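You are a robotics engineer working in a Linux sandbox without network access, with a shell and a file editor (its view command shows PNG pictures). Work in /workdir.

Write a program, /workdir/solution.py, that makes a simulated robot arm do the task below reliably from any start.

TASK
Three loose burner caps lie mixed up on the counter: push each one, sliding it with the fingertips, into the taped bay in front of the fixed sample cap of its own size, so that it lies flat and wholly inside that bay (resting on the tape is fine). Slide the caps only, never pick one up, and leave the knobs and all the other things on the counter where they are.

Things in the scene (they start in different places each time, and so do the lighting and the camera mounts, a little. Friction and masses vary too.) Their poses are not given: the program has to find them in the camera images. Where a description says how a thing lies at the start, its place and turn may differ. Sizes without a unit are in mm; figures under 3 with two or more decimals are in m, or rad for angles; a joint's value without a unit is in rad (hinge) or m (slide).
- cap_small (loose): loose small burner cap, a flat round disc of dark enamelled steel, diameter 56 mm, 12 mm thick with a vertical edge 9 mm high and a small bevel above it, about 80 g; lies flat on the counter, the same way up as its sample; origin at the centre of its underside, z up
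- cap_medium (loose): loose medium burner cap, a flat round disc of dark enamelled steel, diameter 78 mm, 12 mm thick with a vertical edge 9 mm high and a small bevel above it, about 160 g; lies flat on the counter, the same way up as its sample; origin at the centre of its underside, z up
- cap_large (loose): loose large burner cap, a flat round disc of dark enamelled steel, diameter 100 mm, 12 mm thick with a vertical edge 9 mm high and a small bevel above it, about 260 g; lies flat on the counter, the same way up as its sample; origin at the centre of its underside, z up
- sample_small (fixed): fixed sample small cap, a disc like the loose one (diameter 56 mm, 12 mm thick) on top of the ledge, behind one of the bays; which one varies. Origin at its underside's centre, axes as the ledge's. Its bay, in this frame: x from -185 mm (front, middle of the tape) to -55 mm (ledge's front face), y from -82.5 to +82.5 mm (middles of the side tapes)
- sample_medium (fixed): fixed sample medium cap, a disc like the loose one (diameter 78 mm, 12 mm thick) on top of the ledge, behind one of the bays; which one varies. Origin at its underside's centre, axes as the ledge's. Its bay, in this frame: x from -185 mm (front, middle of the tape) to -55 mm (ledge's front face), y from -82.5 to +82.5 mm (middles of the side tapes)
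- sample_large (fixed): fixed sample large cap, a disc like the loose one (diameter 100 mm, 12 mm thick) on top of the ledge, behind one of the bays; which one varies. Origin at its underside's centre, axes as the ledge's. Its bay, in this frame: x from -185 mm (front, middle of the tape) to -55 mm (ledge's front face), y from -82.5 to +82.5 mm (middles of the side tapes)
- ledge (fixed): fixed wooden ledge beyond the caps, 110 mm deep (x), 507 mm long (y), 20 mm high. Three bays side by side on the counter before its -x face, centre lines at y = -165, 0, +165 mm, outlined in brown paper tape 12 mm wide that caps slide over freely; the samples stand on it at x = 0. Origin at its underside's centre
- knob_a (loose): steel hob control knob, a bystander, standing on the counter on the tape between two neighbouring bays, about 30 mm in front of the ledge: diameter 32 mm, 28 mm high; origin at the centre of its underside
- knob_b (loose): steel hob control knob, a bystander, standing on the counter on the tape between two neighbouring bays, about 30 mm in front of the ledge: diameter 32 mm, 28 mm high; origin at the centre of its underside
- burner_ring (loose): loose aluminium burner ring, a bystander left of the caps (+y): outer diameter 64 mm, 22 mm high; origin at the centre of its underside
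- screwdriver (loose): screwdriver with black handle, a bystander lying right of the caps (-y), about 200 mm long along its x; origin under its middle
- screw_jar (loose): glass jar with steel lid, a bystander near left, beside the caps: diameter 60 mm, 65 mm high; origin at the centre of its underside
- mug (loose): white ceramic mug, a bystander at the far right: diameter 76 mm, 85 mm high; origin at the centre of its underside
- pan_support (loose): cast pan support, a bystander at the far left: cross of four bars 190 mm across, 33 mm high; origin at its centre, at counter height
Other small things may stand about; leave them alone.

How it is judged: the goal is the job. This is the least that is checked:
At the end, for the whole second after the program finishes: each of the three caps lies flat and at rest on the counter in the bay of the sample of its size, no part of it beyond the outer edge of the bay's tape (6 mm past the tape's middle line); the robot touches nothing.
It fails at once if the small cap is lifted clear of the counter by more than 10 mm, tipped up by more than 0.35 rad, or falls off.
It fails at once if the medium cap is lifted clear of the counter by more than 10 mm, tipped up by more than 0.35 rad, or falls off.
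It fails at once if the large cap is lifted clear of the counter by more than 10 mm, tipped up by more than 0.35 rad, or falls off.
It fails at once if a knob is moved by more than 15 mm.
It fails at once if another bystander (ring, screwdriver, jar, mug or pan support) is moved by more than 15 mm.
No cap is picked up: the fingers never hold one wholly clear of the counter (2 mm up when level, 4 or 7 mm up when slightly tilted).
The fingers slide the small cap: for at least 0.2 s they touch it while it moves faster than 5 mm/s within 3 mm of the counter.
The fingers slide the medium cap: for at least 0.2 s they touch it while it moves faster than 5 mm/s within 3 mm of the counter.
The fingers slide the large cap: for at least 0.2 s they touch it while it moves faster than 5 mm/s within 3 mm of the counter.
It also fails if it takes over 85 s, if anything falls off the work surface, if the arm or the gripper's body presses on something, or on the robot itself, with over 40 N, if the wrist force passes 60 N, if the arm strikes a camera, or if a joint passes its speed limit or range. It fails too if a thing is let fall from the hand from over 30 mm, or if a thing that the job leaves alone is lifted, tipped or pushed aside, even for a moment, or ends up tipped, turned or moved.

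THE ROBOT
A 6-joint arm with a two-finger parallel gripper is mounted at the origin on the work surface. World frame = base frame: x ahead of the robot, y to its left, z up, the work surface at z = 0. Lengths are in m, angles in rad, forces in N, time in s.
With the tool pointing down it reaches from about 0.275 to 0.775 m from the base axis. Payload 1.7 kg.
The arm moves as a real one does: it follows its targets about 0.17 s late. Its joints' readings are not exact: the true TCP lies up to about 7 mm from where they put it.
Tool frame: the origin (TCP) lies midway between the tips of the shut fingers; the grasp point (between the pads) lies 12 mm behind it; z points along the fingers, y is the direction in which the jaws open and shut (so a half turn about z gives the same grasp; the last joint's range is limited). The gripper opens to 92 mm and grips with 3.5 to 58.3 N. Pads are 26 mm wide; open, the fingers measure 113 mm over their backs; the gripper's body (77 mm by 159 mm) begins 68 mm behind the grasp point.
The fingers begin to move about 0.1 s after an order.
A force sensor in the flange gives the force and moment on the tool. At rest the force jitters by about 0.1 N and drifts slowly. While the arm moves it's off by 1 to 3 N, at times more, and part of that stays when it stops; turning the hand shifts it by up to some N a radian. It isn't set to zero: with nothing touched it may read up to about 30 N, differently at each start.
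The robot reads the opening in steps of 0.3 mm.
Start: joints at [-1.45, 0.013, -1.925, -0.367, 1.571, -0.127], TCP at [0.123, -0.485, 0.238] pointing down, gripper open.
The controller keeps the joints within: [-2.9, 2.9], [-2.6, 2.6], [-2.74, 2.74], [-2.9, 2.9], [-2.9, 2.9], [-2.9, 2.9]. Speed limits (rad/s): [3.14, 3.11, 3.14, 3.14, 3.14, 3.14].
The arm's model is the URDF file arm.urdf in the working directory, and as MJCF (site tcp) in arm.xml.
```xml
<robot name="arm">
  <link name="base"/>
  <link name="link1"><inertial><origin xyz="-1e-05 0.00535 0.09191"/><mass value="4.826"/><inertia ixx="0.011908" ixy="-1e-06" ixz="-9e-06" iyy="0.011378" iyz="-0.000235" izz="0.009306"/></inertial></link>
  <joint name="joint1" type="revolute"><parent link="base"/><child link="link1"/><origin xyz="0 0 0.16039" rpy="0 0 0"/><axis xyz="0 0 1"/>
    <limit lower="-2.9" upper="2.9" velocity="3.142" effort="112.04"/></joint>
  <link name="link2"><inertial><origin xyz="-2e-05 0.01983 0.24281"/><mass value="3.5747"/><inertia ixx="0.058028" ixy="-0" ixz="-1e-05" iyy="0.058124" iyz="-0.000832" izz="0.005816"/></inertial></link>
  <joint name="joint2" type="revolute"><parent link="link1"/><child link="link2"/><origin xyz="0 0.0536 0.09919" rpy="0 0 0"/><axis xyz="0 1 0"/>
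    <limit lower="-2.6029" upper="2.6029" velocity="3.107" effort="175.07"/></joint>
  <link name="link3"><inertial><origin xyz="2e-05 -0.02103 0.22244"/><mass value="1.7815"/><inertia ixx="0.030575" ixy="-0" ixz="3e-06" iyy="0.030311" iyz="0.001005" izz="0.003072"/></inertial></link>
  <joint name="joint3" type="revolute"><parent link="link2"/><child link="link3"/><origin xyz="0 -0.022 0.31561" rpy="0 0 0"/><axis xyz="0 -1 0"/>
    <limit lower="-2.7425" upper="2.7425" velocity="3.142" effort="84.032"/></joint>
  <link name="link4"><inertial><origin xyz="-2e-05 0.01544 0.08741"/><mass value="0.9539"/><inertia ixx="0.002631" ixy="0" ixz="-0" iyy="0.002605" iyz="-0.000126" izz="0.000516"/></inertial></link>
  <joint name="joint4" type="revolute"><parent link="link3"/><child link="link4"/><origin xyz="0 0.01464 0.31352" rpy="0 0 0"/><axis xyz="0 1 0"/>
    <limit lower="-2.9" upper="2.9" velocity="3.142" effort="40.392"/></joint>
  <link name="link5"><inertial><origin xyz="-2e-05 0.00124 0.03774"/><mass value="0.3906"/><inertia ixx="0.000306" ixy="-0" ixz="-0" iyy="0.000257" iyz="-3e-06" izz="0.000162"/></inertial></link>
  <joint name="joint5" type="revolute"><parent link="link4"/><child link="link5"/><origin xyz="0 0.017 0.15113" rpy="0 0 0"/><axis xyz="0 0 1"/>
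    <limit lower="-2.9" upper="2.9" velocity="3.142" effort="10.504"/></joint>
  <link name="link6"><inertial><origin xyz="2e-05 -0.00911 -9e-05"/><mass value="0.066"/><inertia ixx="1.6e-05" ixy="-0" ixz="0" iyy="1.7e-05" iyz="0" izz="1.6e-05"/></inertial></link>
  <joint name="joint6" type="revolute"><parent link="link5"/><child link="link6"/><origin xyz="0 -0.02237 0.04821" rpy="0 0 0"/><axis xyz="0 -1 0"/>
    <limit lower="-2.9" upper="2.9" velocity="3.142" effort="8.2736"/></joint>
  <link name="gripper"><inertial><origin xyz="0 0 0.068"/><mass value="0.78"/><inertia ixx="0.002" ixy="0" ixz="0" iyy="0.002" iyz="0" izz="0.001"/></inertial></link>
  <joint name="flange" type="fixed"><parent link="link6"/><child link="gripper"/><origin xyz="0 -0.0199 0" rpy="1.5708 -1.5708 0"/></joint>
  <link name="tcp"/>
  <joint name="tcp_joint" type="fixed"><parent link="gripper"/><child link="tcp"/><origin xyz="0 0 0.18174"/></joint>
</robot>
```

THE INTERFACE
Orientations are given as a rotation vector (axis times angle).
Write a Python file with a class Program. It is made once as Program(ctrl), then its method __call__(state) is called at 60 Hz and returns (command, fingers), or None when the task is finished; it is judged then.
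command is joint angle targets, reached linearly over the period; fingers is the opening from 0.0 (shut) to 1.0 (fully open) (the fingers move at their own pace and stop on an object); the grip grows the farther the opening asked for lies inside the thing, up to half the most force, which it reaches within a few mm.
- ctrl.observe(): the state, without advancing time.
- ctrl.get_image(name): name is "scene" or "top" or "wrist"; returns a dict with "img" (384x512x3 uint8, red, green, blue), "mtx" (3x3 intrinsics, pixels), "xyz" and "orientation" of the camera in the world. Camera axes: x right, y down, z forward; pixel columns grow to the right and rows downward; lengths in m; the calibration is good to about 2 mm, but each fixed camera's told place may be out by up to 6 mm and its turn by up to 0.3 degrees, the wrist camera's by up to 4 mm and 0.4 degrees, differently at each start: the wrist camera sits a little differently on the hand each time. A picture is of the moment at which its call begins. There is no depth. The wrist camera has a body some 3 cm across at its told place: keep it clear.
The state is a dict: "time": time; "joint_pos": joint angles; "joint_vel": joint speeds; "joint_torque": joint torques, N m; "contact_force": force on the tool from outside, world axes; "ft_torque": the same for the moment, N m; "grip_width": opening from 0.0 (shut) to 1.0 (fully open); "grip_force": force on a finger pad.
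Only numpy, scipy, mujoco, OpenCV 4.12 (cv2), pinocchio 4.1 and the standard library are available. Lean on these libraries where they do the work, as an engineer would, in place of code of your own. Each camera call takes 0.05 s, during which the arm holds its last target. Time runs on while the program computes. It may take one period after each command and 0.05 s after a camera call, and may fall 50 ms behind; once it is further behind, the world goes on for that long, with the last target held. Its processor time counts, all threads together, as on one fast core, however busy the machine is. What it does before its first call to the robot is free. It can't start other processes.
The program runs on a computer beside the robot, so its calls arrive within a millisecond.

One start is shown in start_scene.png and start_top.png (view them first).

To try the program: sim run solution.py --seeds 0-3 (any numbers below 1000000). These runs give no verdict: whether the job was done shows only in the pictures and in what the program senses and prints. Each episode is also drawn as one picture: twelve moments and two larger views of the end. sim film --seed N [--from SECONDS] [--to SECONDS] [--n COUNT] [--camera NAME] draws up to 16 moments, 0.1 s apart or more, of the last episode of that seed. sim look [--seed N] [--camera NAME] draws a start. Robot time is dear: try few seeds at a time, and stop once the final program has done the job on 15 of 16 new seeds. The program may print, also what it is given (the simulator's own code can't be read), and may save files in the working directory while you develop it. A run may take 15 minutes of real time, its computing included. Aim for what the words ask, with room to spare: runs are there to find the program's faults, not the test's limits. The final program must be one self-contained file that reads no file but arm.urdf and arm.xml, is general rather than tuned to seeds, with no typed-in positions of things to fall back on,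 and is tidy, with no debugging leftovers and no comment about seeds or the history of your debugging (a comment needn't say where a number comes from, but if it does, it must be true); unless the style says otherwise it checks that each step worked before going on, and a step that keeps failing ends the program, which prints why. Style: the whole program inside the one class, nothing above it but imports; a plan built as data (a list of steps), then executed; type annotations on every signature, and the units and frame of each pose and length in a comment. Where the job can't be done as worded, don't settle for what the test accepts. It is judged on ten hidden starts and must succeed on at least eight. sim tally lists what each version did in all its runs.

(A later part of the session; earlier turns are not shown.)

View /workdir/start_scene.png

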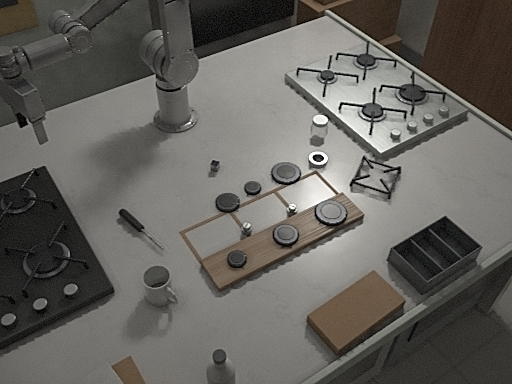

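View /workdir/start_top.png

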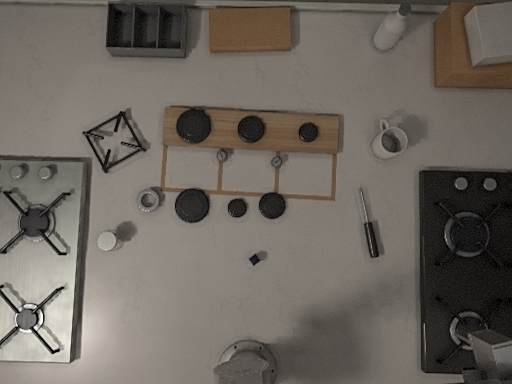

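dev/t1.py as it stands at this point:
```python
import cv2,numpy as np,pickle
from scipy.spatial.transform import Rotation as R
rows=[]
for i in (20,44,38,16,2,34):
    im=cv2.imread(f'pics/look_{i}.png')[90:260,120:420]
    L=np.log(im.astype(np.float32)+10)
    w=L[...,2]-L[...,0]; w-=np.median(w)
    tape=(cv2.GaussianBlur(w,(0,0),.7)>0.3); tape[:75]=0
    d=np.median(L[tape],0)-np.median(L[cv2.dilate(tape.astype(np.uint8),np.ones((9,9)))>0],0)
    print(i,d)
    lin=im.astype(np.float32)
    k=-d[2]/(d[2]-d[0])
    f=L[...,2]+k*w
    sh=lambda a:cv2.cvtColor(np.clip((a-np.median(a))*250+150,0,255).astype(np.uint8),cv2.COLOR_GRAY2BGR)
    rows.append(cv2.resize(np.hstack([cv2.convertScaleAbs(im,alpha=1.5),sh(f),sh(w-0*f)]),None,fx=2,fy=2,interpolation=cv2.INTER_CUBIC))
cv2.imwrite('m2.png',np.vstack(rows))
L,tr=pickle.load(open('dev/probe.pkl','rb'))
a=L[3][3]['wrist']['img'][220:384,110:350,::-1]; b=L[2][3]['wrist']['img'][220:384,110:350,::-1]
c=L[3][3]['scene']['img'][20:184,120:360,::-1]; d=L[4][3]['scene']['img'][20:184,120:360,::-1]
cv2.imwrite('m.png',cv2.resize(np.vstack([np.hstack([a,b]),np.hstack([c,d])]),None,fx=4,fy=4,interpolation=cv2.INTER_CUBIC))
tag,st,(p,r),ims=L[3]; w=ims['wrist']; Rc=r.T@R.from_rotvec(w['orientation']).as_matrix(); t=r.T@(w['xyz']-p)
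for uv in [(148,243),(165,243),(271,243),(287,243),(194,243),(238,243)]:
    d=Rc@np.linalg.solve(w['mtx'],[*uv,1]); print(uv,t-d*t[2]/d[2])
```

```bash
cd /workdir; cat > solution.py <<'E'
import itertools
import math
from typing import Any, Iterator, NamedTuple, Optional

import cv2
import mujoco
import numpy as np
from scipy import ndimage, optimize, sparse
from scipy.sparse.csgraph import dijkstra
from scipy.spatial.transform import Rotation


class Program:
    """Pushes three burner caps into the bays of their samples.

    The top camera maps the counter, the wrist camera ties that map to the arm, and a graph search
    plans straight strokes that keep clear of everything else. The fingers push half open, so that
    a cap centres itself between their front edges.

    Lengths are in m, angles in rad, times in s, forces in N. A point in the plane is the complex
    number x + iy, in one of these frames (z is up in all but the last):
      map:   the world as the top camera tells it; z = 0 on the counter
      ledge: origin at the centre of the ledge, x from the bays towards the ledge
      arm:   the world as the joint readings tell it
      tool:  origin at the TCP, x towards the wrist camera, which is the direction of pushing
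    A pose is (x, y, z, yaw) of the TCP in the arm frame, tool down; yaw is the heading of tool x.
    """

    class Failure(Exception):
        """A step did not work."""

    class Step(NamedTuple):
        action: str  # name of the method that carries the step out
        cap: str = ""
        target: complex = 0j  # where a push leaves the cap's centre; m, map frame
        turn: float = 0.0  # heading of a sighting; rad from straight away from the base

    class Shot(NamedTuple):
        image: np.ndarray  # rows x columns x RGB, float
        projection: np.ndarray  # 3x4, from m in the world as this camera tells it to pixels
        eye: np.ndarray  # the camera's place; m, same frame

    class Lattice(NamedTuple):
        cells: np.ndarray  # places for a cap's centre; m, map frame
        cost: np.ndarray  # s to push the cap to each cell, risk included
        previous: np.ndarray  # each node's predecessor; the first len(cells) nodes are the cells

    Command = tuple[np.ndarray, float]  # joint targets in rad, finger opening from 0 to 1
    Motion = Iterator[Command]
    Places = dict[str, complex]  # centre of each cap; m, map frame

    # The things on the counter; m, positions in the ledge frame.
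    RADIUS = {"small": 0.028, "medium": 0.039, "large": 0.050}
    RIM_HEIGHT = 0.009
    LEDGE_HEIGHT = 0.020
    LEDGE_FACE = -0.055
    LEDGE_HALF_LENGTH = 0.2535
    BAY_FRONT = -0.185
    BAY_PITCH = 0.165
    TAPE_HALF_WIDTH = 0.006

    # The hand; m, tool frame.
    FULL_OPENING = 0.092
    FINGER_HALF_WIDTH = 0.013  # along x
    FINGER_THICKNESS = 0.012  # along y
    BODY_RADIUS = 0.090
    CRADLE_ANGLE = 0.58  # rad from the line of the push to each finger, seen from the cap's centre
    STAND_OFF = 0.009  # gap between fingers and cap while the hand lands, turns or lifts
    MAX_TURN = 2.45  # rad; farther round, the wrist camera comes under the forearm

    # The motion.
    PERIOD = 1 / 60  # s
    SETTLE_TIME = 0.3  # s
    LAST_PUSH_TIME = 76.0  # s; a push begun later might overrun the time allowed
    HOVER_HEIGHT = 0.110  # m, TCP in the arm frame; clears the mug
    PUSH_HEIGHT = 0.004  # m, fingertips above the counter
    REACH = (0.29, 0.74)  # m from the base axis
    TRAVEL_SPEED = 0.45  # m/s
    PUSH_SPEED = 0.12  # m/s
    TOUCH_SPEED = 0.008  # m/s
    TURN_SPEED = 2.1  # rad/s
    TOUCH_FORCE = 4.0  # N
    BUMP_FORCE = 15.0  # N
    ATTEMPTS = 3

    # The map and the planner.
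    PIXEL = 0.002  # m
    MAP_CORNER = 0.18 - 0.56j  # m, map frame; the map covers the arm's reach ahead of it
    MAP_SHAPE = (340, 560)  # pixels along x and y
    CELL = 0.006  # m
    STROKE_COST = 3.0  # s to bring the hand behind a cap
    MIN_CLEARANCE = 0.004  # m
    MIN_BAY_MARGIN = 0.002  # m from a cap to the outer edge of the tape
    PLACE_TOLERANCE = 0.007  # m between where a cap is meant to be and where it is seen

    def __init__(self, ctrl: Any) -> None:
        cv2.setNumThreads(1)
        self.ctrl = ctrl
        self.model = mujoco.MjModel.from_xml_path("arm.xml")
        self.data = mujoco.MjData(self.model)
        self.grid = self.raster(self.MAP_CORNER, self.MAP_SHAPE)  # m, map frame

        self.state = ctrl.observe()
        self.joints = np.array(self.state["joint_pos"])  # rad, as last commanded
        position, rotation = self.forward(self.joints)
        self.home = np.append(position, math.atan2(rotation[1, 0], rotation[0, 0]))  # pose
        self.pose = self.home  # as last commanded
        self.opening = 1.0
        self.engaged = ""  # the cap that the lowered fingers stand behind, if any
        self.floor: Optional[float] = None  # m, arm frame: TCP height at the last touch of the counter

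        self.ledge_origin = 0j  # m, map frame
        self.ledge_axis = 1 + 0j  # the ledge's x axis in the map frame
        self.bay: dict[str, float] = {}  # centre line of each cap's bay; m, ledge frame
        self.caps: Program.Places = {}
        self.pushed: set[str] = set()
        self.free_space = np.zeros(self.MAP_SHAPE)  # m from each pixel to the nearest bystander
        self.headroom = np.zeros(self.MAP_SHAPE)  # m from each pixel to the nearest tall bystander

        # A wrist sighting of the map point p, made at a given yaw, reads
        # map_gain * p + map_shift + camera_bias * exp(i * yaw) in the arm frame.
        self.sightings: list[tuple[complex, float, complex]] = []  # p, yaw, reading
        self.map_gain = 1 + 0j
        self.map_shift = 0j  # m, arm frame
        self.camera_bias = 0j  # m, tool frame

        self.plan = [self.Step("map_counter"), self.Step("plan_sightings")]
        self.job = self.execute()

    def __call__(self, state: dict[str, Any]) -> Optional[Command]:
        self.state = state
        return next(self.job, None)

    # ---------------------------------------------------------------- the plan and its steps

    def execute(self) -> Motion:
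        """Carries out the steps in turn; a failed push or check is planned anew, others are repeated."""
        failures: list[tuple[str, str]] = []
        while self.plan:
            step = self.plan.pop(0)
            try:
                yield from getattr(self, step.action)(step) or ()
            except self.Failure as failure:
                yield from self.lift()
                failures.append((step.action, step.cap))
                if failures.count(failures[-1]) >= self.ATTEMPTS:
                    print(f"Stopped: {step.action} keeps failing: {failure}")
                    return
                print(f"{step.action} failed: {failure}")
                if step.action == "push":
                    self.plan = [self.Step("inspect"), self.Step("plan_pushes")]
                elif step.action == "verify":
                    self.plan = [self.Step("plan_pushes")]
                else:
                    self.plan.insert(0, step)
        print("Done: each cap lies in the bay of its sample.")

    def map_counter(self, step: Step) -> None:
        """Finds the ledge, the caps and the outlines of everything else with the top camera."""
        shot = self.shoot("top", frames=4)
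        self.find_ledge(shot)
        self.caps = self.find_caps(shot)
        self.find_bystanders(shot)

    def plan_sightings(self, step: Step) -> None:
        """Plans a look at each cap from right to left, the first from two sides to expose the camera's bias."""
        right, middle, left = (cap for _, cap in sorted((p.imag, cap) for cap, p in self.caps.items()))
        views = [(right, -1.1), (right, 1.1), (middle, 0.4), (left, -0.4)]
        self.plan += [self.Step("sight", cap, turn=turn) for cap, turn in views]
        self.plan += [self.Step("register"), self.Step("plan_pushes")]

    def sight(self, step: Step) -> Motion:
        """Measures a mapped cap with the wrist camera."""
        place = self.caps[step.cap]
        yaw = np.angle(place) + step.turn
        yield from self.travel(self.pose_behind(step.cap, place, yaw, self.STAND_OFF, self.HOVER_HEIGHT))
        yield from self.wait(self.SETTLE_TIME)
        self.sightings.append((place, yaw, self.read_wrist(step.cap)))

    def register(self, step: Step) -> None:
        """Fits the map-to-arm transform and the wrist camera's bias to the sightings."""
        places, yaws, readings = (np.array(column) for column in zip(*self.sightings))
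        design = np.column_stack([places, np.ones(len(places)), np.exp(1j * yaws)])
        prior = np.diag([0.1, 0.0, 0.1])  # holds the gain near 1 when the caps lie close together
        fit = np.linalg.lstsq(np.vstack([design, prior]), np.append(readings - places, np.zeros(3)), rcond=None)[0]
        misfit = np.abs(design @ fit - (readings - places)).max()
        if misfit > self.PLACE_TOLERANCE:
            raise self.Failure(f"the top and wrist cameras disagree by {misfit * 1000:.0f} mm")
        self.map_gain, self.map_shift, self.camera_bias = 1 + fit[0], fit[1], fit[2]

    def plan_pushes(self, step: Step) -> None:
        """Plans the pushes for the caps that are not yet in their bays, and the check at the end."""
        todo = [cap for cap in self.RADIUS if not self.is_placed(cap)]
        for cap in todo:
            if not np.isfinite(self.goal_cost(cap, self.grid, {})).any():
                raise self.Failure(f"a bystander leaves the {cap} cap no room in its bay")
        cost, pushes = self.best_order(self.caps, todo, math.inf)
        if cost > 5 * self.STROKE_COST * len(todo):
            for cap in todo:
                parking_cost, parking = self.park(cap, todo)
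                if parking_cost < cost:
                    rest_cost, rest = self.best_order({**self.caps, cap: parking[-1].target}, todo, cost - parking_cost)
                    if parking_cost + rest_cost < cost:
                        cost, pushes = parking_cost + rest_cost, parking + rest
        if math.isinf(cost):
            raise self.Failure("the caps cannot reach their bays without touching something else")
        self.plan += pushes + [self.Step("inspect"), self.Step("verify")]

    def push(self, step: Step) -> Motion:
        """Slides a cap along a straight line to the step's target and checks that it got there."""
        cap = step.cap
        if self.state["time"] > self.LAST_PUSH_TIME:
            raise self.Failure("no time is left for another push")
        yaw = self.heading(self.caps[cap], step.target)
        swing = self.swing_path(cap, yaw)
        if swing is None:
            yield from self.land(cap, step.target)
        else:
            yield from self.glide(swing, self.TRAVEL_SPEED, 0.2)
        yaw, height = self.pose[3], self.pose[2]
        yield from self.move(self.pose_behind(cap, step.target, yaw, 0.0, height), self.PUSH_SPEED, 0.3, guarded=True)
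        yield from self.wait(self.SETTLE_TIME)
        self.pushed.add(cap)
        yield from self.move(self.pose_behind(cap, step.target, yaw, self.STAND_OFF, height), self.PUSH_SPEED, 0.15)
        self.confirm(cap, step.target)

    def inspect(self, step: Step) -> Motion:
        """Takes the arm out of the top camera's view and finds the caps again."""
        yield from self.travel(self.home)
        self.caps = self.find_caps(self.shoot("top", frames=2))

    def verify(self, step: Step) -> None:
        for cap in self.RADIUS:
            if not self.is_placed(cap):
                raise self.Failure(f"the {cap} cap is not wholly inside its bay")

    def is_placed(self, cap: str) -> bool:
        return cap in self.pushed and self.bay_margin(cap, self.caps[cap]) >= self.MIN_BAY_MARGIN

    # ---------------------------------------------------------------- frames

    def to_arm(self, point: complex) -> complex:
        """From the map frame to the arm frame; m."""
        return self.map_gain * point + self.map_shift

    def to_map(self, point: complex) -> complex:
        """From the arm frame to the map frame; m."""
        return (point - self.map_shift) / self.map_gain

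    def to_ledge(self, points: np.ndarray | complex) -> np.ndarray | complex:
        """From the map frame to the ledge frame; m."""
        return (points - self.ledge_origin) / self.ledge_axis

    def raster(self, corner: complex, shape: tuple[int, int]) -> np.ndarray:
        """Pixel centres in m, in the frame of the corner; rows run along x, columns along y."""
        rows, columns = np.indices(shape)
        return corner + self.PIXEL * (rows + 1j * columns)

    # ---------------------------------------------------------------- seeing

    def shoot(self, camera: str, frames: int = 1) -> Shot:
        """Takes a picture, averaged over several frames against noise."""
        views = [self.ctrl.get_image(camera) for _ in range(frames)]
        eye = np.array(views[0]["xyz"])
        to_camera = Rotation.from_rotvec(views[0]["orientation"]).as_matrix().T
        projection = np.array(views[0]["mtx"]) @ np.column_stack([to_camera, -to_camera @ eye])
        return self.Shot(np.mean([view["img"] for view in views], axis=0, dtype=np.float32), projection, eye)

    @staticmethod
    def sample(shot: Shot, channel: np.ndarray, points: np.ndarray, height: float) -> np.ndarray:
        """A channel's values at a 2-D array of points at one height (m, the shot's frame); NaN out of view."""
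        u, v, w = (row[0] * points.real + row[1] * points.imag + row[2] * height + row[3] for row in shot.projection)
        return cv2.remap(channel, np.float32(u / w), np.float32(v / w), cv2.INTER_CUBIC, borderValue=math.nan)

    @staticmethod
    def log_red(shot: Shot) -> np.ndarray:
        """The channel in which dark enamel stands out from counter, tape and wood alike."""
        return np.log(shot.image[..., 0] + 10)

    @staticmethod
    def brownness(shot: Shot) -> np.ndarray:
        """About 0 on grey things under any light, positive on wood and tape."""
        red, blue = shot.image[..., 0], shot.image[..., 2]
        brightness = shot.image.mean(axis=2)
        return (red - blue * np.median(red / (blue + 1))) / np.median(brightness)

    def disc_score(self, view: np.ndarray, radius: float) -> np.ndarray:
        """From -1 to 1, how much each pixel of a raster looks like the centre of a dark disc (radius in m)."""
        reach = round(radius / self.PIXEL) + 2
        offsets = self.raster(-reach * self.PIXEL * (1 + 1j), (2 * reach + 1, 2 * reach + 1))
        weight = np.maximum(0, 1 - np.abs(np.abs(offsets) - radius) / self.PIXEL)
        outward = weight * np.exp(1j * np.angle(offsets)) / weight.sum()
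        along_x, along_y = (np.nan_to_num(slope) for slope in np.gradient(view))
        strength = np.hypot(along_x, along_y) + 0.08
        return cv2.filter2D(along_x / strength, -1, outward.real) + cv2.filter2D(along_y / strength, -1, outward.imag)

    def fit_disc(self, shot: Shot, guess: complex, cap: str, base: float) -> tuple[complex, float]:
        """Centre and apparent radius (m, the shot's frame) of a cap near guess, lying at the height base."""
        radius, rim = self.RADIUS[cap], base + self.RIM_HEIGHT
        rays = np.exp(2j * np.pi * np.arange(90) / 90)
        radii = radius + np.linspace(-0.007, 0.007, 57)
        profiles = self.sample(shot, self.log_red(shot), guess + rays[:, None] * radii, rim)
        slopes = ndimage.gaussian_filter1d(profiles, 3, axis=1, order=1)
        in_view = np.isfinite(slopes).all(axis=1)
        if in_view.mean() < 0.5:
            raise self.Failure(f"the {cap} cap is out of view")
        rays = rays[in_view]
        outline = guess + rays * radii[slopes[in_view].argmax(axis=1)]
        # Where the camera sees the cap's side, the outline is the lower edge and not the rim.
        overhang = ((complex(*shot.eye[:2]) - guess) / rays).real - radius
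        outline -= rays * np.maximum(overhang, 0) * self.RIM_HEIGHT / (shot.eye[2] - base)

        def misfit(circle: np.ndarray) -> np.ndarray:
            return np.abs(outline - complex(*circle[:2])) - circle[2]

        fit = optimize.least_squares(misfit, [guess.real, guess.imag, radius], loss="cauchy", f_scale=0.0005)
        if np.mean(np.abs(fit.fun) < 0.0015) < 0.5 or abs(fit.x[2] / radius - 1) > 0.09:
            raise self.Failure(f"no outline of the {cap} cap is seen")
        return complex(*fit.x[:2]), fit.x[2]

    def find_ledge(self, shot: Shot) -> None:
        """Locates the ledge by its three samples, which also tell whose bay is which."""
        view = self.sample(shot, self.log_red(shot), self.grid, self.LEDGE_HEIGHT + self.RIM_HEIGHT)
        brown = np.nan_to_num(self.sample(shot, self.brownness(shot), self.grid, self.LEDGE_HEIGHT))
        wood = cv2.morphologyEx(np.uint8(brown > 0.5 * np.percentile(brown, 97)), cv2.MORPH_OPEN, self.disc(0.012))
        on_ledge = cv2.morphologyEx(wood, cv2.MORPH_CLOSE, np.ones((1, round(0.13 / self.PIXEL)), np.uint8))
        samples = {}
        for cap, radius in self.RADIUS.items():
            guess = self.grid.flat[np.argmax(self.disc_score(view, radius) * on_ledge)]
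            samples[cap] = self.fit_disc(shot, guess, cap, self.LEDGE_HEIGHT)[0]
        order = [cap for _, cap in sorted((p.imag, cap) for cap, p in samples.items())]
        self.bay = dict(zip(order, (-self.BAY_PITCH, 0.0, self.BAY_PITCH)))
        self.ledge_origin = sum(samples.values()) / 3
        self.ledge_axis = np.exp(1j * np.angle((samples[order[2]] - samples[order[0]]) / 1j))
        if max(abs(self.to_ledge(samples[cap]) - 1j * self.bay[cap]) for cap in order) > 0.008:
            raise self.Failure("the three samples are not seen in a row on the ledge")

    def find_caps(self, shot: Shot) -> Places:
        view = self.sample(shot, self.log_red(shot), self.grid, self.RIM_HEIGHT)
        allowed = (self.to_ledge(self.grid).real < self.LEDGE_FACE) & (np.abs(self.grid) < self.REACH[1])
        caps = {}
        for cap, radius in reversed(self.RADIUS.items()):
            guess = self.grid.flat[np.argmax(self.disc_score(view, radius) * allowed)]
            caps[cap] = self.fit_disc(shot, guess, cap, 0.0)[0]
            allowed &= np.abs(self.grid - guess) > radius
        return caps

    def disc(self, radius: float) -> np.ndarray:
        """A round kernel for the map; radius in m."""
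        size = 2 * round(radius / self.PIXEL) + 1
        return cv2.getStructuringElement(cv2.MORPH_ELLIPSE, (size, size))

    def without_tape(self, shot: Shot) -> tuple[np.ndarray, np.ndarray]:
        """The map's log brightness with the tape cancelled by its colour, and the mask of the tape's strip."""
        local = self.to_ledge(self.grid)
        inside = (local.real > self.BAY_FRONT) & (local.real < self.LEDGE_FACE)
        to_side = np.abs(np.abs(np.abs(local.imag) - self.BAY_PITCH) - self.BAY_PITCH / 2)
        past_end = np.maximum(np.abs(local.imag) - 1.5 * self.BAY_PITCH, 0)
        to_tape = np.minimum(np.where(inside, to_side, np.inf), np.hypot(local.real - self.BAY_FRONT, past_end))
        strip = to_tape < 2 * self.TAPE_HALF_WIDTH
        brightness = self.sample(shot, cv2.cvtColor(shot.image, cv2.COLOR_RGB2GRAY), self.grid, self.RIM_HEIGHT)
        brown = self.sample(shot, self.brownness(shot), self.grid, self.RIM_HEIGHT)
        # The camera blurs colour more than brightness, so the fit mixes several blurs of the colour.
        blurs = np.stack([brown] + [cv2.GaussianBlur(brown, (0, 0), sigma) for sigma in (1.5, 3.0)], axis=-1)
        bare = strip & (local.real < self.BAY_FRONT + 0.06)
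        for cap, place in self.caps.items():
            bare &= np.abs(self.grid - place) > self.RADIUS[cap] + 0.015
        design = np.concatenate([slope[bare] for slope in np.gradient(blurs, axis=(0, 1))])
        wanted = np.concatenate([slope[bare] for slope in np.gradient(brightness)])

        def misfit(mix: np.ndarray) -> np.ndarray:
            return design @ mix - wanted

        mix = optimize.least_squares(misfit, np.zeros(3), loss="soft_l1").x
        brightness = brightness - np.float32(blurs @ mix) * cv2.GaussianBlur(np.float32(to_tape < 0.018), (0, 0), 2)
        return np.log(np.maximum(np.nan_to_num(brightness), 0) + 10), strip

    def find_bystanders(self, shot: Shot) -> None:
        """Takes every outline that is not tape or a cap for a bystander, sharp shadows included."""
        view, strip = self.without_tape(shot)
        view = cv2.GaussianBlur(view, (0, 0), 0.8)
        gain = np.where(strip, 700, 1000)  # Canny needs integers; what remains of the tape counts less
        along_x, along_y = (np.int16(slope * gain) for slope in np.gradient(view))
        edges = cv2.Canny(along_y, along_x, 26, 45, L2gradient=True) > 0
        local = self.to_ledge(self.grid)
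        to_ledge = np.hypot(np.maximum(np.abs(local.real) + self.LEDGE_FACE, 0),
                            np.maximum(np.abs(local.imag) - self.LEDGE_HALF_LENGTH, 0))
        to_cap = np.min([np.abs(self.grid - place) - self.RADIUS[cap] for cap, place in self.caps.items()], axis=0)
        edges &= (to_ledge > 0.014) & (to_cap > 0.006)
        # An outline that stays close to a cap is that cap's shadow; a very short one is noise.
        labels, count = ndimage.label(ndimage.binary_dilation(edges), np.ones((3, 3)))
        beyond_shadow = np.bincount(labels[edges & (to_cap > 0.018)], minlength=count + 1)
        edges &= beyond_shadow[labels] >= 6
        solid = cv2.morphologyEx(np.uint8(edges), cv2.MORPH_CLOSE, self.disc(0.018))
        self.free_space = np.minimum(self.distance_to(solid), to_ledge)
        # Only the mug is as high as the gripper's body; it stands on the right and is bulky.
        bulky = cv2.morphologyEx(np.uint8(edges), cv2.MORPH_CLOSE, self.disc(0.034))
        bulky = cv2.morphologyEx(bulky, cv2.MORPH_OPEN, self.disc(0.026))
        self.headroom = self.distance_to(bulky * (local.imag < -self.BAY_PITCH))

    def distance_to(self, mask: np.ndarray) -> np.ndarray:
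        """From each pixel of the map to the mask; m."""
        return self.PIXEL * cv2.distanceTransform(np.uint8(mask == 0), cv2.DIST_L2, cv2.DIST_MASK_PRECISE)

    def read_wrist(self, cap: str) -> complex:
        """The centre of the cap ahead of the fingers, as the wrist camera tells it; m, arm frame."""
        shot = self.shoot("wrist")
        radius = self.RADIUS[cap]
        expected = complex(*self.pose[:2]) + (self.seat(cap) + self.STAND_OFF) * np.exp(1j * self.pose[3])
        patch = self.raster(expected - 0.09 * (1 + 1j), (91, 91))
        view = self.sample(shot, cv2.GaussianBlur(self.log_red(shot), (0, 0), 1.5), patch, self.RIM_HEIGHT)
        guess = patch.flat[np.argmax(self.disc_score(view, radius) * (np.abs(patch - expected) < 0.03))]
        centre, apparent_radius = self.fit_disc(shot, guess, cap, 0.0)
        # The cap's known size makes up for the error in the camera's height.
        nadir = complex(*shot.eye[:2])
        return nadir + (centre - nadir) * radius / apparent_radius

    def confirm(self, cap: str, expected: complex) -> None:
        """Updates a cap's place from the wrist camera and checks it against expected (m, map frame)."""
        self.caps[cap] = self.to_map(self.read_wrist(cap) - self.camera_bias * np.exp(1j * self.pose[3]))
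        error = abs(self.caps[cap] - expected)
        if error > self.PLACE_TOLERANCE:
            raise self.Failure(f"the {cap} cap lies {error * 1000:.0f} mm from where it should")

    # ---------------------------------------------------------------- planning

    def half_gap(self, cap: str) -> float:
        """Half the opening with which a cap is pushed; m."""
        return self.RADIUS[cap] * math.sin(self.CRADLE_ANGLE)

    def seat(self, cap: str) -> float:
        """From the TCP to the centre of a cap that touches both fingers; m along tool x."""
        return self.FINGER_HALF_WIDTH + self.RADIUS[cap] * math.cos(self.CRADLE_ANGLE)

    def bay_margin(self, cap: str, places: np.ndarray | complex) -> np.ndarray:
        """From a cap at these places (map frame) to the outer edge of its bay's tape; m, negative outside."""
        local = self.to_ledge(places)
        margin = np.minimum(local.real - self.BAY_FRONT, self.BAY_PITCH / 2 - np.abs(local.imag - self.bay[cap]))
        return np.where(local.real < self.LEDGE_FACE, margin + self.TAPE_HALF_WIDTH - self.RADIUS[cap], -np.inf)

    def lookup(self, field: np.ndarray, points: np.ndarray) -> np.ndarray:
        """A map raster's values at points in m, map frame; 0 outside the map."""
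        index = (points - self.MAP_CORNER) / self.PIXEL
        return ndimage.map_coordinates(field, [index.real, index.imag], order=1)

    def space_among(self, others: Places) -> np.ndarray:
        """From each pixel of the map to the nearest bystander or one of these caps; m."""
        to_caps = [np.abs(self.grid - place) - self.RADIUS[cap] for cap, place in others.items()]
        return np.min([self.free_space, *to_caps], axis=0)

    def hand_clearance(self, cap: str, places: np.ndarray, directions: np.ndarray, space: np.ndarray) -> np.ndarray:
        """Room in m round a hand that stands off a cap at these places (map frame), facing in these directions."""
        tcp = places - (self.seat(cap) + self.STAND_OFF) * directions
        outer = self.half_gap(cap) + self.FINGER_THICKNESS
        outline = itertools.product((-self.FINGER_HALF_WIDTH, self.FINGER_HALF_WIDTH), (-outer, -outer / 3, outer / 3, outer))
        fingers = [self.lookup(space, tcp + complex(x, y) * directions) for x, y in outline]
        return np.min([self.lookup(self.headroom, tcp) - self.BODY_RADIUS, *fingers], axis=0)

    @staticmethod
    def risk(clearance: np.ndarray) -> np.ndarray:
        """The time in s worth spending to avoid a clearance in m."""
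        return 30 * np.exp(-np.maximum(clearance, -0.01) / 0.005)

    def goal_cost(self, cap: str, places: np.ndarray, others: Places) -> np.ndarray:
        """The cost in s of leaving a cap at these places (m, map frame) for good."""
        clearance = self.lookup(self.space_among(others), places) - self.RADIUS[cap]
        margin = self.bay_margin(cap, places)
        centre = (self.BAY_FRONT + self.LEDGE_FACE) / 2 + 1j * self.bay[cap]
        cost = self.risk(clearance) + self.risk(margin) + (np.abs(self.to_ledge(places) - centre) / 0.016) ** 2
        return np.where((clearance >= self.MIN_CLEARANCE) & (margin >= 2 * self.MIN_BAY_MARGIN), cost, np.inf)

    def explore(self, cap: str, start: complex, others: Places) -> Lattice:
        """The cheapest strokes from start (m, map frame) to every cell of a lattice on the counter.

        Each cell has one node for the cap lying alone, and one for each direction of pushing it.
        """
        space = self.space_among(others)
        rows, columns = np.mgrid[-55:56, -120:121]
        points = start + self.CELL * (rows + 1j * columns)
        clearance = self.lookup(space, points) - self.RADIUS[cap]
        least = min(self.MIN_CLEARANCE, clearance[points == start].item())
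        local = self.to_ledge(points)
        usable = ((clearance >= least) & (np.abs(points) > self.REACH[0]) & (np.abs(points) < self.REACH[1])
                  & (local.real < self.LEDGE_FACE) & (np.abs(local.imag) < 2.3 * self.BAY_PITCH))
        usable = np.pad((usable | (points == start))[3:-3, 3:-3], 3)
        cells, count = points[usable], int(usable.sum())
        number = np.full(points.shape, -1)
        number[usable] = np.arange(count)
        rows, columns = np.nonzero(usable)
        alone = np.arange(count)
        strides = [(i, j) for i, j in itertools.product(range(-3, 4), repeat=2) if math.gcd(i, j) == 1]
        edges = []
        for layer, (i, j) in enumerate(strides, start=1):
            stride = self.CELL * complex(i, j)
            direction = stride / abs(stride)
            tcp = cells - (self.seat(cap) + self.STAND_OFF) * direction
            reachable = (np.abs(tcp) > self.REACH[0]) & (np.abs(np.angle(direction / tcp)) < self.MAX_TURN)
            hand = self.hand_clearance(cap, cells, np.array(direction), space)
            ahead = number[rows + i, columns + j]
            midway = self.lookup(space, cells + stride / 2) - self.RADIUS[cap]
            lands = reachable & (hand >= self.MIN_CLEARANCE)
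            slides = lands & (ahead >= 0) & lands[ahead] & (midway >= least)
            slide_cost = abs(stride) * (1 / self.PUSH_SPEED + self.risk(np.minimum(midway, hand)) / 0.04)
            pushing = alone + layer * count
            edges += [(alone[lands], pushing[lands], self.STROKE_COST + self.risk(hand[lands])),
                      (pushing[slides], ahead[slides] + layer * count, slide_cost[slides]),
                      (pushing[lands], alone[lands], np.full(lands.sum(), 1e-6))]
        tails, heads, weights = (np.concatenate(column) for column in zip(*edges))
        graph = sparse.csr_matrix((weights, (tails, heads)), shape=((len(strides) + 1) * count,) * 2)
        cost, previous = dijkstra(graph, indices=number[points == start].item(), return_predecessors=True)
        # Staying put, or nearly so, is not a push.
        return self.Lattice(cells, np.where(np.abs(cells - start) > 0.01, cost[:count], np.inf), previous)

    def cheapest(self, cap: str, lattice: Lattice, end_cost: np.ndarray) -> tuple[float, list[Step]]:
        """The cost in s and the pushes to the best cell, given the cost in s of ending on each."""
        total = lattice.cost + end_cost
        node = int(total.argmin())
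        cost, pushes = float(total[node]), []
        while math.isfinite(cost) and lattice.previous[node] >= 0:
            if node < len(lattice.cells):
                pushes.insert(0, self.Step("push", cap, complex(lattice.cells[node])))
            node = lattice.previous[node]
        return cost, pushes

    def route(self, cap: str, places: Places) -> tuple[float, list[Step]]:
        """The cost in s and the pushes that take one of these caps to its bay past the others."""
        others = {other: place for other, place in places.items() if other != cap}
        lattice = self.explore(cap, places[cap], others)
        return self.cheapest(cap, lattice, self.goal_cost(cap, lattice.cells, others))

    def best_order(self, places: Places, todo: list[str], budget: float) -> tuple[float, list[Step]]:
        """The cheapest way to place these caps one after another; infinite cost if over the budget in s."""
        if not todo:
            return 0.0, []
        best: tuple[float, list[Program.Step]] = (math.inf, [])
        for cost, pushes in sorted((self.route(cap, places) for cap in todo), key=operator.itemgetter(0)):
            limit = min(budget, best[0])
            if cost + self.STROKE_COST * (len(todo) - 1) < limit:
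                cap, rest = pushes[-1].cap, [other for other in todo if other != pushes[-1].cap]
                rest_cost, rest_pushes = self.best_order({**places, cap: pushes[-1].target}, rest, limit - cost)
                if cost + rest_cost < limit:
                    best = (cost + rest_cost, pushes + rest_pushes)
        return best

    def park(self, cap: str, todo: list[str]) -> tuple[float, list[Step]]:
        """The cost in s and the pushes that take a cap off the ways the others would take without it."""
        others = {other: place for other, place in self.caps.items() if other != cap}
        lattice = self.explore(cap, self.caps[cap], others)
        room = self.lookup(self.space_among(others), lattice.cells) - self.RADIUS[cap]
        for other in set(todo) - {cap}:
            corners = [self.caps[other]] + [push.target for push in self.route(other, {other: self.caps[other]})[1]]
            for start, end in itertools.pairwise(corners):
                way = np.linspace(start - self.RADIUS[other] * (end - start) / abs(end - start), end, 30)
                to_way = np.abs(lattice.cells[:, None] - way).min(axis=1)
                room = np.minimum(room, to_way - self.RADIUS[other] - self.RADIUS[cap])
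        to_mouth = np.abs(self.to_ledge(lattice.cells) - complex(self.BAY_FRONT, self.bay[cap]))
        return self.cheapest(cap, lattice, self.risk(room / 2) + to_mouth / self.PUSH_SPEED / 2)

    # ---------------------------------------------------------------- moving

    def forward(self, joints: np.ndarray) -> tuple[np.ndarray, np.ndarray]:
        """The TCP's position in m and its rotation matrix, arm frame."""
        self.data.qpos[:] = joints
        mujoco.mj_kinematics(self.model, self.data)
        return self.data.site("tcp").xpos.copy(), self.data.site("tcp").xmat.reshape(3, 3).copy()

    def command(self, pose: np.ndarray) -> Command:
        """The command for a pose close to the last one."""
        cos, sin = math.cos(pose[3]), math.sin(pose[3])
        wanted = np.array([[cos, sin, 0], [sin, -cos, 0], [0, 0, -1]])
        jacobian = np.zeros((6, 6))
        for _ in range(2):
            position, rotation = self.forward(self.joints)
            mujoco.mj_comPos(self.model, self.data)
            mujoco.mj_jacSite(self.model, self.data, jacobian[:3], jacobian[3:], self.model.site("tcp").id)
            error = np.append(pose[:3] - position, Rotation.from_matrix(wanted @ rotation.T).as_rotvec())
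            self.joints = self.joints + np.linalg.solve(jacobian, error)
        self.pose = pose
        return self.joints, self.opening

    def wait(self, duration: float) -> Motion:
        for _ in range(round(duration / self.PERIOD)):
            yield self.joints, self.opening

    def force(self) -> np.ndarray:
        """The wrist's reading, offset included; N, arm frame."""
        return np.array(self.state["contact_force"])

    def glide(self, path: np.ndarray, speed: float, ramp: float, guarded: bool = False) -> Motion:
        """Follows evenly spaced poses at up to speed in m/s, which takes ramp s to reach."""
        turns = path[:, 3] - np.arctan2(path[:, 1], path[:, 0])
        cruise = max(np.linalg.norm(np.diff(path[:, :3], axis=0), axis=1).sum() / speed,
                     np.abs(np.diff(turns)).sum() / self.TURN_SPEED, self.PERIOD)
        balanced = math.sqrt(cruise * ramp)
        trapezoid = np.convolve(*(np.ones(math.ceil(t / self.PERIOD)) for t in (max(cruise, balanced), min(ramp, balanced))))
        unloaded = self.force()
        for progress in np.cumsum(trapezoid) / trapezoid.sum():
            if guarded and np.linalg.norm(self.force() - unloaded) > self.BUMP_FORCE:
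                yield self.command(np.append(self.forward(self.state["joint_pos"])[0], self.pose[3]))
                raise self.Failure("the hand met something unexpected")
            yield self.command(np.array([np.interp(progress, np.linspace(0, 1, len(path)), axis) for axis in path.T]))

    def move(self, pose: np.ndarray, speed: float, ramp: float, guarded: bool = False) -> Motion:
        """Goes straight to a pose."""
        yield from self.glide(np.array([self.pose, pose]), speed, ramp, guarded)

    def at_height(self, height: float) -> np.ndarray:
        """The present pose at another height; m, arm frame."""
        return np.array([*self.pose[:2], height, self.pose[3]])

    def lift(self) -> Motion:
        self.engaged = ""
        if self.pose[2] < self.HOVER_HEIGHT - 0.001:
            yield from self.move(self.at_height(self.HOVER_HEIGHT), self.TRAVEL_SPEED, 0.25)

    def travel(self, pose: np.ndarray) -> Motion:
        """Lifts the hand and takes it to a pose on an arc round the base."""
        yield from self.lift()
        ends = [[math.hypot(x, y), math.atan2(y, x), z, yaw] for x, y, z, yaw in (self.pose, pose)]
        distance, bearing, height, yaw = np.linspace(*ends, 30).T
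        path = np.column_stack([distance * np.cos(bearing), distance * np.sin(bearing), height, yaw])
        yield from self.glide(path, self.TRAVEL_SPEED, 0.3)

    def heading(self, start: complex, end: complex) -> float:
        """The yaw for a push from start to end (m, map frame), within half a turn of the arm's bearing."""
        return np.angle(start) + np.angle(self.map_gain * (end - start) / start)

    def pose_behind(self, cap: str, place: complex, yaw: float, gap: float, height: float) -> np.ndarray:
        """The pose gap m short of touching a cap at place (m, map frame); height in m, arm frame."""
        tcp = self.to_arm(place) - (self.seat(cap) + gap) * np.exp(1j * yaw)
        return np.array([tcp.real, tcp.imag, height, yaw])

    def swing_path(self, cap: str, yaw: float) -> Optional[np.ndarray]:
        """Poses that take the lowered hand round a cap to a new yaw, or None if that way is not clear."""
        if self.engaged != cap:
            return None
        yaws = np.linspace(self.pose[3], yaw, 30)
        space = self.space_among({other: place for other, place in self.caps.items() if other != cap})
        if self.hand_clearance(cap, np.array(self.caps[cap]), np.exp(1j * yaws), space).min() < 3 * self.MIN_CLEARANCE:
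            return None
        path = np.array([self.pose_behind(cap, self.caps[cap], angle, self.STAND_OFF, self.pose[2]) for angle in yaws])
        return path + np.linspace(self.pose - path[0], 0, len(path))

    def land(self, cap: str, target: complex) -> Motion:
        """Brings the fingertips down behind a cap, facing target (m, map frame)."""
        yield from self.lift()
        self.opening = 2 * self.half_gap(cap) / self.FULL_OPENING
        place = self.caps[cap]
        yield from self.travel(self.pose_behind(cap, place, self.heading(place, target), self.STAND_OFF, self.HOVER_HEIGHT))
        yield from self.wait(self.SETTLE_TIME)
        self.confirm(cap, place)
        place = self.caps[cap]
        floor, doubt = (0.0, 0.009) if self.floor is None else (self.floor, 0.004)
        above = self.pose_behind(cap, place, self.heading(place, target), self.STAND_OFF, floor + doubt)
        yield from self.move(above, self.TRAVEL_SPEED / 2, 0.25, guarded=True)
        yield from self.touch_counter(floor - doubt - 0.003)
        yield from self.move(self.at_height(self.floor + self.PUSH_HEIGHT), self.PUSH_SPEED, 0.05)
        yield from self.wait(0.1)
        self.engaged = cap

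    def touch_counter(self, lowest: float) -> Motion:
        """Feels for the counter, down to the height lowest (m, arm frame)."""
        yield from self.wait(self.SETTLE_TIME)
        unloaded = self.force()[2]
        while self.force()[2] - unloaded < self.TOUCH_FORCE:
            if self.pose[2] < lowest:
                self.floor = None
                raise self.Failure("the counter is not felt under the fingers")
            yield self.command(self.at_height(self.pose[2] - self.TOUCH_SPEED * self.PERIOD))
        self.floor = self.forward(self.state["joint_pos"])[0][2]
E
sed -i 's/^import math$/import math\nimport operator/' solution.py
cat > dev/off.py <<'E'
import sys,pickle,cv2,numpy as np,time,math
sys.path.insert(0,'.')
from solution import Program
L,_=pickle.load(open('dev/probe.pkl','rb')); top=L[0][3]['top']; st=L[0][1]
class C:
    def __init__(s,seed): s.v=dict(top,img=cv2.imread(f'pics/look_{seed}.png')[...,::-1])
    def observe(s): return st
    def get_image(s,n): return s.v
def draw(p,shot,steps,caps,txt):
    im=np.dstack([p.sample(shot,np.ascontiguousarray(shot.image[...,k]),p.grid,.009) for k in (2,1,0)])
    im=np.clip(np.nan_to_num(im)*1.4,0,255).astype(np.uint8)
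    m=p.free_space<.0005; im[m]=im[m]*.6+np.array([0,0,100])
    m=p.headroom<.0005; im[m]=im[m]*.6+np.array([100,0,0])
    im=np.ascontiguousarray(im[::-1,::-1])
    px=lambda z:(int(round(p.MAP_SHAPE[1]-1-(z-p.MAP_CORNER).imag/p.PIXEL)),int(round(p.MAP_SHAPE[0]-1-(z-p.MAP_CORNER).real/p.PIXEL)))
    col={'small':(0,255,0),'medium':(0,255,255),'large':(255,255,0)}
    caps=dict(caps)
    for c,z in caps.items(): cv2.circle(im,px(z),int(p.RADIUS[c]/p.PIXEL),col[c],1)
    for i,s in enumerate([s for s in steps if s.action=='push']):
        a=caps[s.cap]; u=(s.target-a)/abs(s.target-a); cv2.arrowedLine(im,px(a),px(s.target),col[s.cap],1,tipLength=.05)
        cv2.circle(im,px(s.target),int(p.RADIUS[s.cap]/p.PIXEL),col[s.cap],1)
        t=a-(p.seat(s.cap)+p.STAND_OFF)*u; o=p.half_gap(s.cap)+.012
        cv2.polylines(im,[np.array([px(t+u*complex(x,y)) for x,y in[(-.013,-o),(-.013,o),(.013,o),(.013,-o)]])],True,col[s.cap])
        cv2.putText(im,str(i),px(t),0,.4,(0,0,0)); caps[s.cap]=s.target
    im=im[40:320,30:530].copy(); cv2.putText(im,txt,(3,14),0,.5,(0,0,0),1); return im
if __name__=='__main__':
    seeds=eval(sys.argv[1]); ims=[]
    for seed in seeds:
        c=C(seed); p=Program(c); p.plan=[]; t=time.process_time(); msg=''
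        try:
            p.map_counter(None); t1=time.process_time()-t
            if len(sys.argv)<3: p.plan_pushes(None)
        except Program.Failure as e: msg=str(e); t1=0
        P=[s for s in p.plan if s.action=='push']
        caps=dict(p.caps); mc=mh=1; ln=0
        for s in P:
            sp=p.space_among({k:v for k,v in caps.items() if k!=s.cap}); a=caps[s.cap]; w=np.linspace(a,s.target,50)
            mc=min(mc,(p.lookup(sp,w)-p.RADIUS[s.cap]).min()); mh=min(mh,p.hand_clearance(s.cap,w,np.array((s.target-a)/abs(s.target-a)),sp).min()); caps[s.cap]=s.target; ln+=abs(s.target-a)
        mm=min(p.bay_margin(k,v) for k,v in caps.items()) if P else 0
        print(seed,f'map {t1:.2f} plan {time.process_time()-t-t1:.2f}',''.join(s.cap[0] for s in P),f'len {ln:.2f} cap {mc*1e3:.0f} hand {mh*1e3:.0f} margin {mm*1e3:.0f}',msg,flush=True)
        ims.append(draw(p,p.shoot('top'),p.plan,p.caps,f'{seed} {msg}'))
    while len(ims)%4: ims.append(ims[0]*0)
    for k in range(0,len(ims),24):
        cv2.imwrite(f'dev/o{k//24}.png',np.vstack([np.hstack(ims[i:i+4]) for i in range(k,min(k+24,len(ims)),4)]))
E
OMP_NUM_THREADS=1 python3 dev/off.py 'range(1,49)'
```

```text
1 map 1.00 plan 1.37 sml len 0.32 cap 21 hand 21 margin 15 
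2 map 0.00 plan 0.89  len 0.00 cap 1000 hand 1000 margin 0 a bystander leaves the large cap no room in its bay
3 map 0.84 plan 1.68 ssmmll len 1.00 cap 14 hand 14 margin 19 
4 map 0.85 plan 1.15 ssmll len 0.70 cap 7 hand 8 margin 20 
5 map 0.74 plan 1.19 llmms len 0.95 cap 8 hand 11 margin 17 
6 map 0.74 plan 1.18 llssm len 0.97 cap 11 hand 27 margin 8 
7 map 0.64 plan 1.66 msll len 0.35 cap 10 hand 16 margin 7 
8 map 0.72 plan 1.83 smmll len 0.77 cap 19 hand 22 margin 17 
9 map 0.74 plan 1.28 smmll len 0.51 cap 18 hand 29 margin 18 
10 map 0.69 plan 0.70 smmll len 1.14 cap 17 hand 28 margin 19 
11 map 1.00 plan 6.35 smmmll len 1.16 cap 7 hand 5 margin 18 
12 map 0.65 plan 1.08 sssllmm len 0.79 cap 9 hand 19 margin 18 
13 map 0.00 plan 4.93  len 0.00 cap 1000 hand 1000 margin 0 the caps cannot reach their bays without touching something else
14 map 0.71 plan 1.59 lsmm len 0.72 cap 8 hand 27 margin 13 
15 map 0.60 plan 4.28 mssmll len 1.10 cap 15 hand 36 margin 21 
16 map 0.00 plan 2.18  len 0.00 cap 1000 hand 1000 margin 0 the caps cannot reach their bays without touching something else
17 map 0.59 plan 1.87 sml len 0.42 cap 22 hand 51 margin 14 
18 map 0.58 plan 0.93 ssmll len 0.93 cap 12 hand 26 margin 23 
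19 map 0.58 plan 1.24 mllllls len 1.40 cap 16 hand 18 margin 20 
20 map 0.62 plan 1.37 smll len 1.01 cap 12 hand 31 margin 18 
21 map 0.00 plan 0.28  len 0.00 cap 1000 hand 1000 margin 0 no outline of the large cap is seen
22 map 0.63 plan 1.11 smll len 0.85 cap 8 hand 19 margin 12 
23 map 0.59 plan 4.38 smllllls len 1.38 cap 12 hand 10 margin 15 
24 map 0.57 plan 0.61 smmll len 1.08 cap 15 hand 26 margin 21 
25 map 0.58 plan 7.13 lsllmmm len 0.86 cap 9 hand 6 margin 20 
26 map 0.59 plan 1.53 smlll len 0.95 cap 15 hand 24 margin 21 
27 map 0.00 plan 3.46  len 0.00 cap 1000 hand 1000 margin 0 the caps cannot reach their bays without touching something else
28 map 0.65 plan 1.21 mmsl len 0.46 cap 9 hand 34 margin 10 
29 map 0.62 plan 1.73 llssmm len 0.76 cap 15 hand 17 margin 20 
30 map 0.61 plan 1.11 mssll len 1.00 cap 16 hand 23 margin 18 
31 map 0.76 plan 1.65 lllms len 1.00 cap 17 hand 23 margin 17 
32 map 0.75 plan 2.01 ssmmll len 1.11 cap 16 hand 31 margin 19 
33 map 0.64 plan 1.82 smll len 0.54 cap 18 hand 45 margin 18 
34 map 0.63 plan 1.03 mmlls len 0.75 cap 13 hand 7 margin 23 
35 map 0.89 plan 4.02 lmmsl len 1.02 cap 18 hand 41 margin 17 
36 map 0.71 plan 2.09 msll len 0.35 cap 11 hand 35 margin 7 
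37 map 1.11 plan 1.66 smmll len 0.77 cap 16 hand 12 margin 14 
38 map 1.11 plan 0.94 mmsll len 0.56 cap 11 hand 31 margin 22 
39 map 1.16 plan 1.70 sllmm len 0.74 cap 17 hand 17 margin 18 
40 map 0.71 plan 1.35 smll len 0.37 cap 19 hand 13 margin 17 
41 map 1.33 plan 1.35 mmsll len 0.95 cap 11 hand 30 margin 10 
42 map 0.92 plan 1.95 sllmmm len 0.75 cap 7 hand 23 margin 7 
43 map 1.00 plan 2.01 llmmss len 0.79 cap 17 hand 35 margin 19 
44 map 0.63 plan 0.97 smll len 0.76 cap 13 hand 23 margin 16 
45 map 1.07 plan 1.66 smml len 0.79 cap 18 hand 31 margin 18 
46 map 0.82 plan 1.19 mmsll len 0.98 cap 17 hand 18 margin 15 
47 map 1.06 plan 2.64 mmsl len 0.71 cap 11 hand 12 margin 7 
48 map 0.00 plan 4.58  len 0.00 cap 1000 hand 1000 margin 0 the caps cannot reach their bays without touching something else
```

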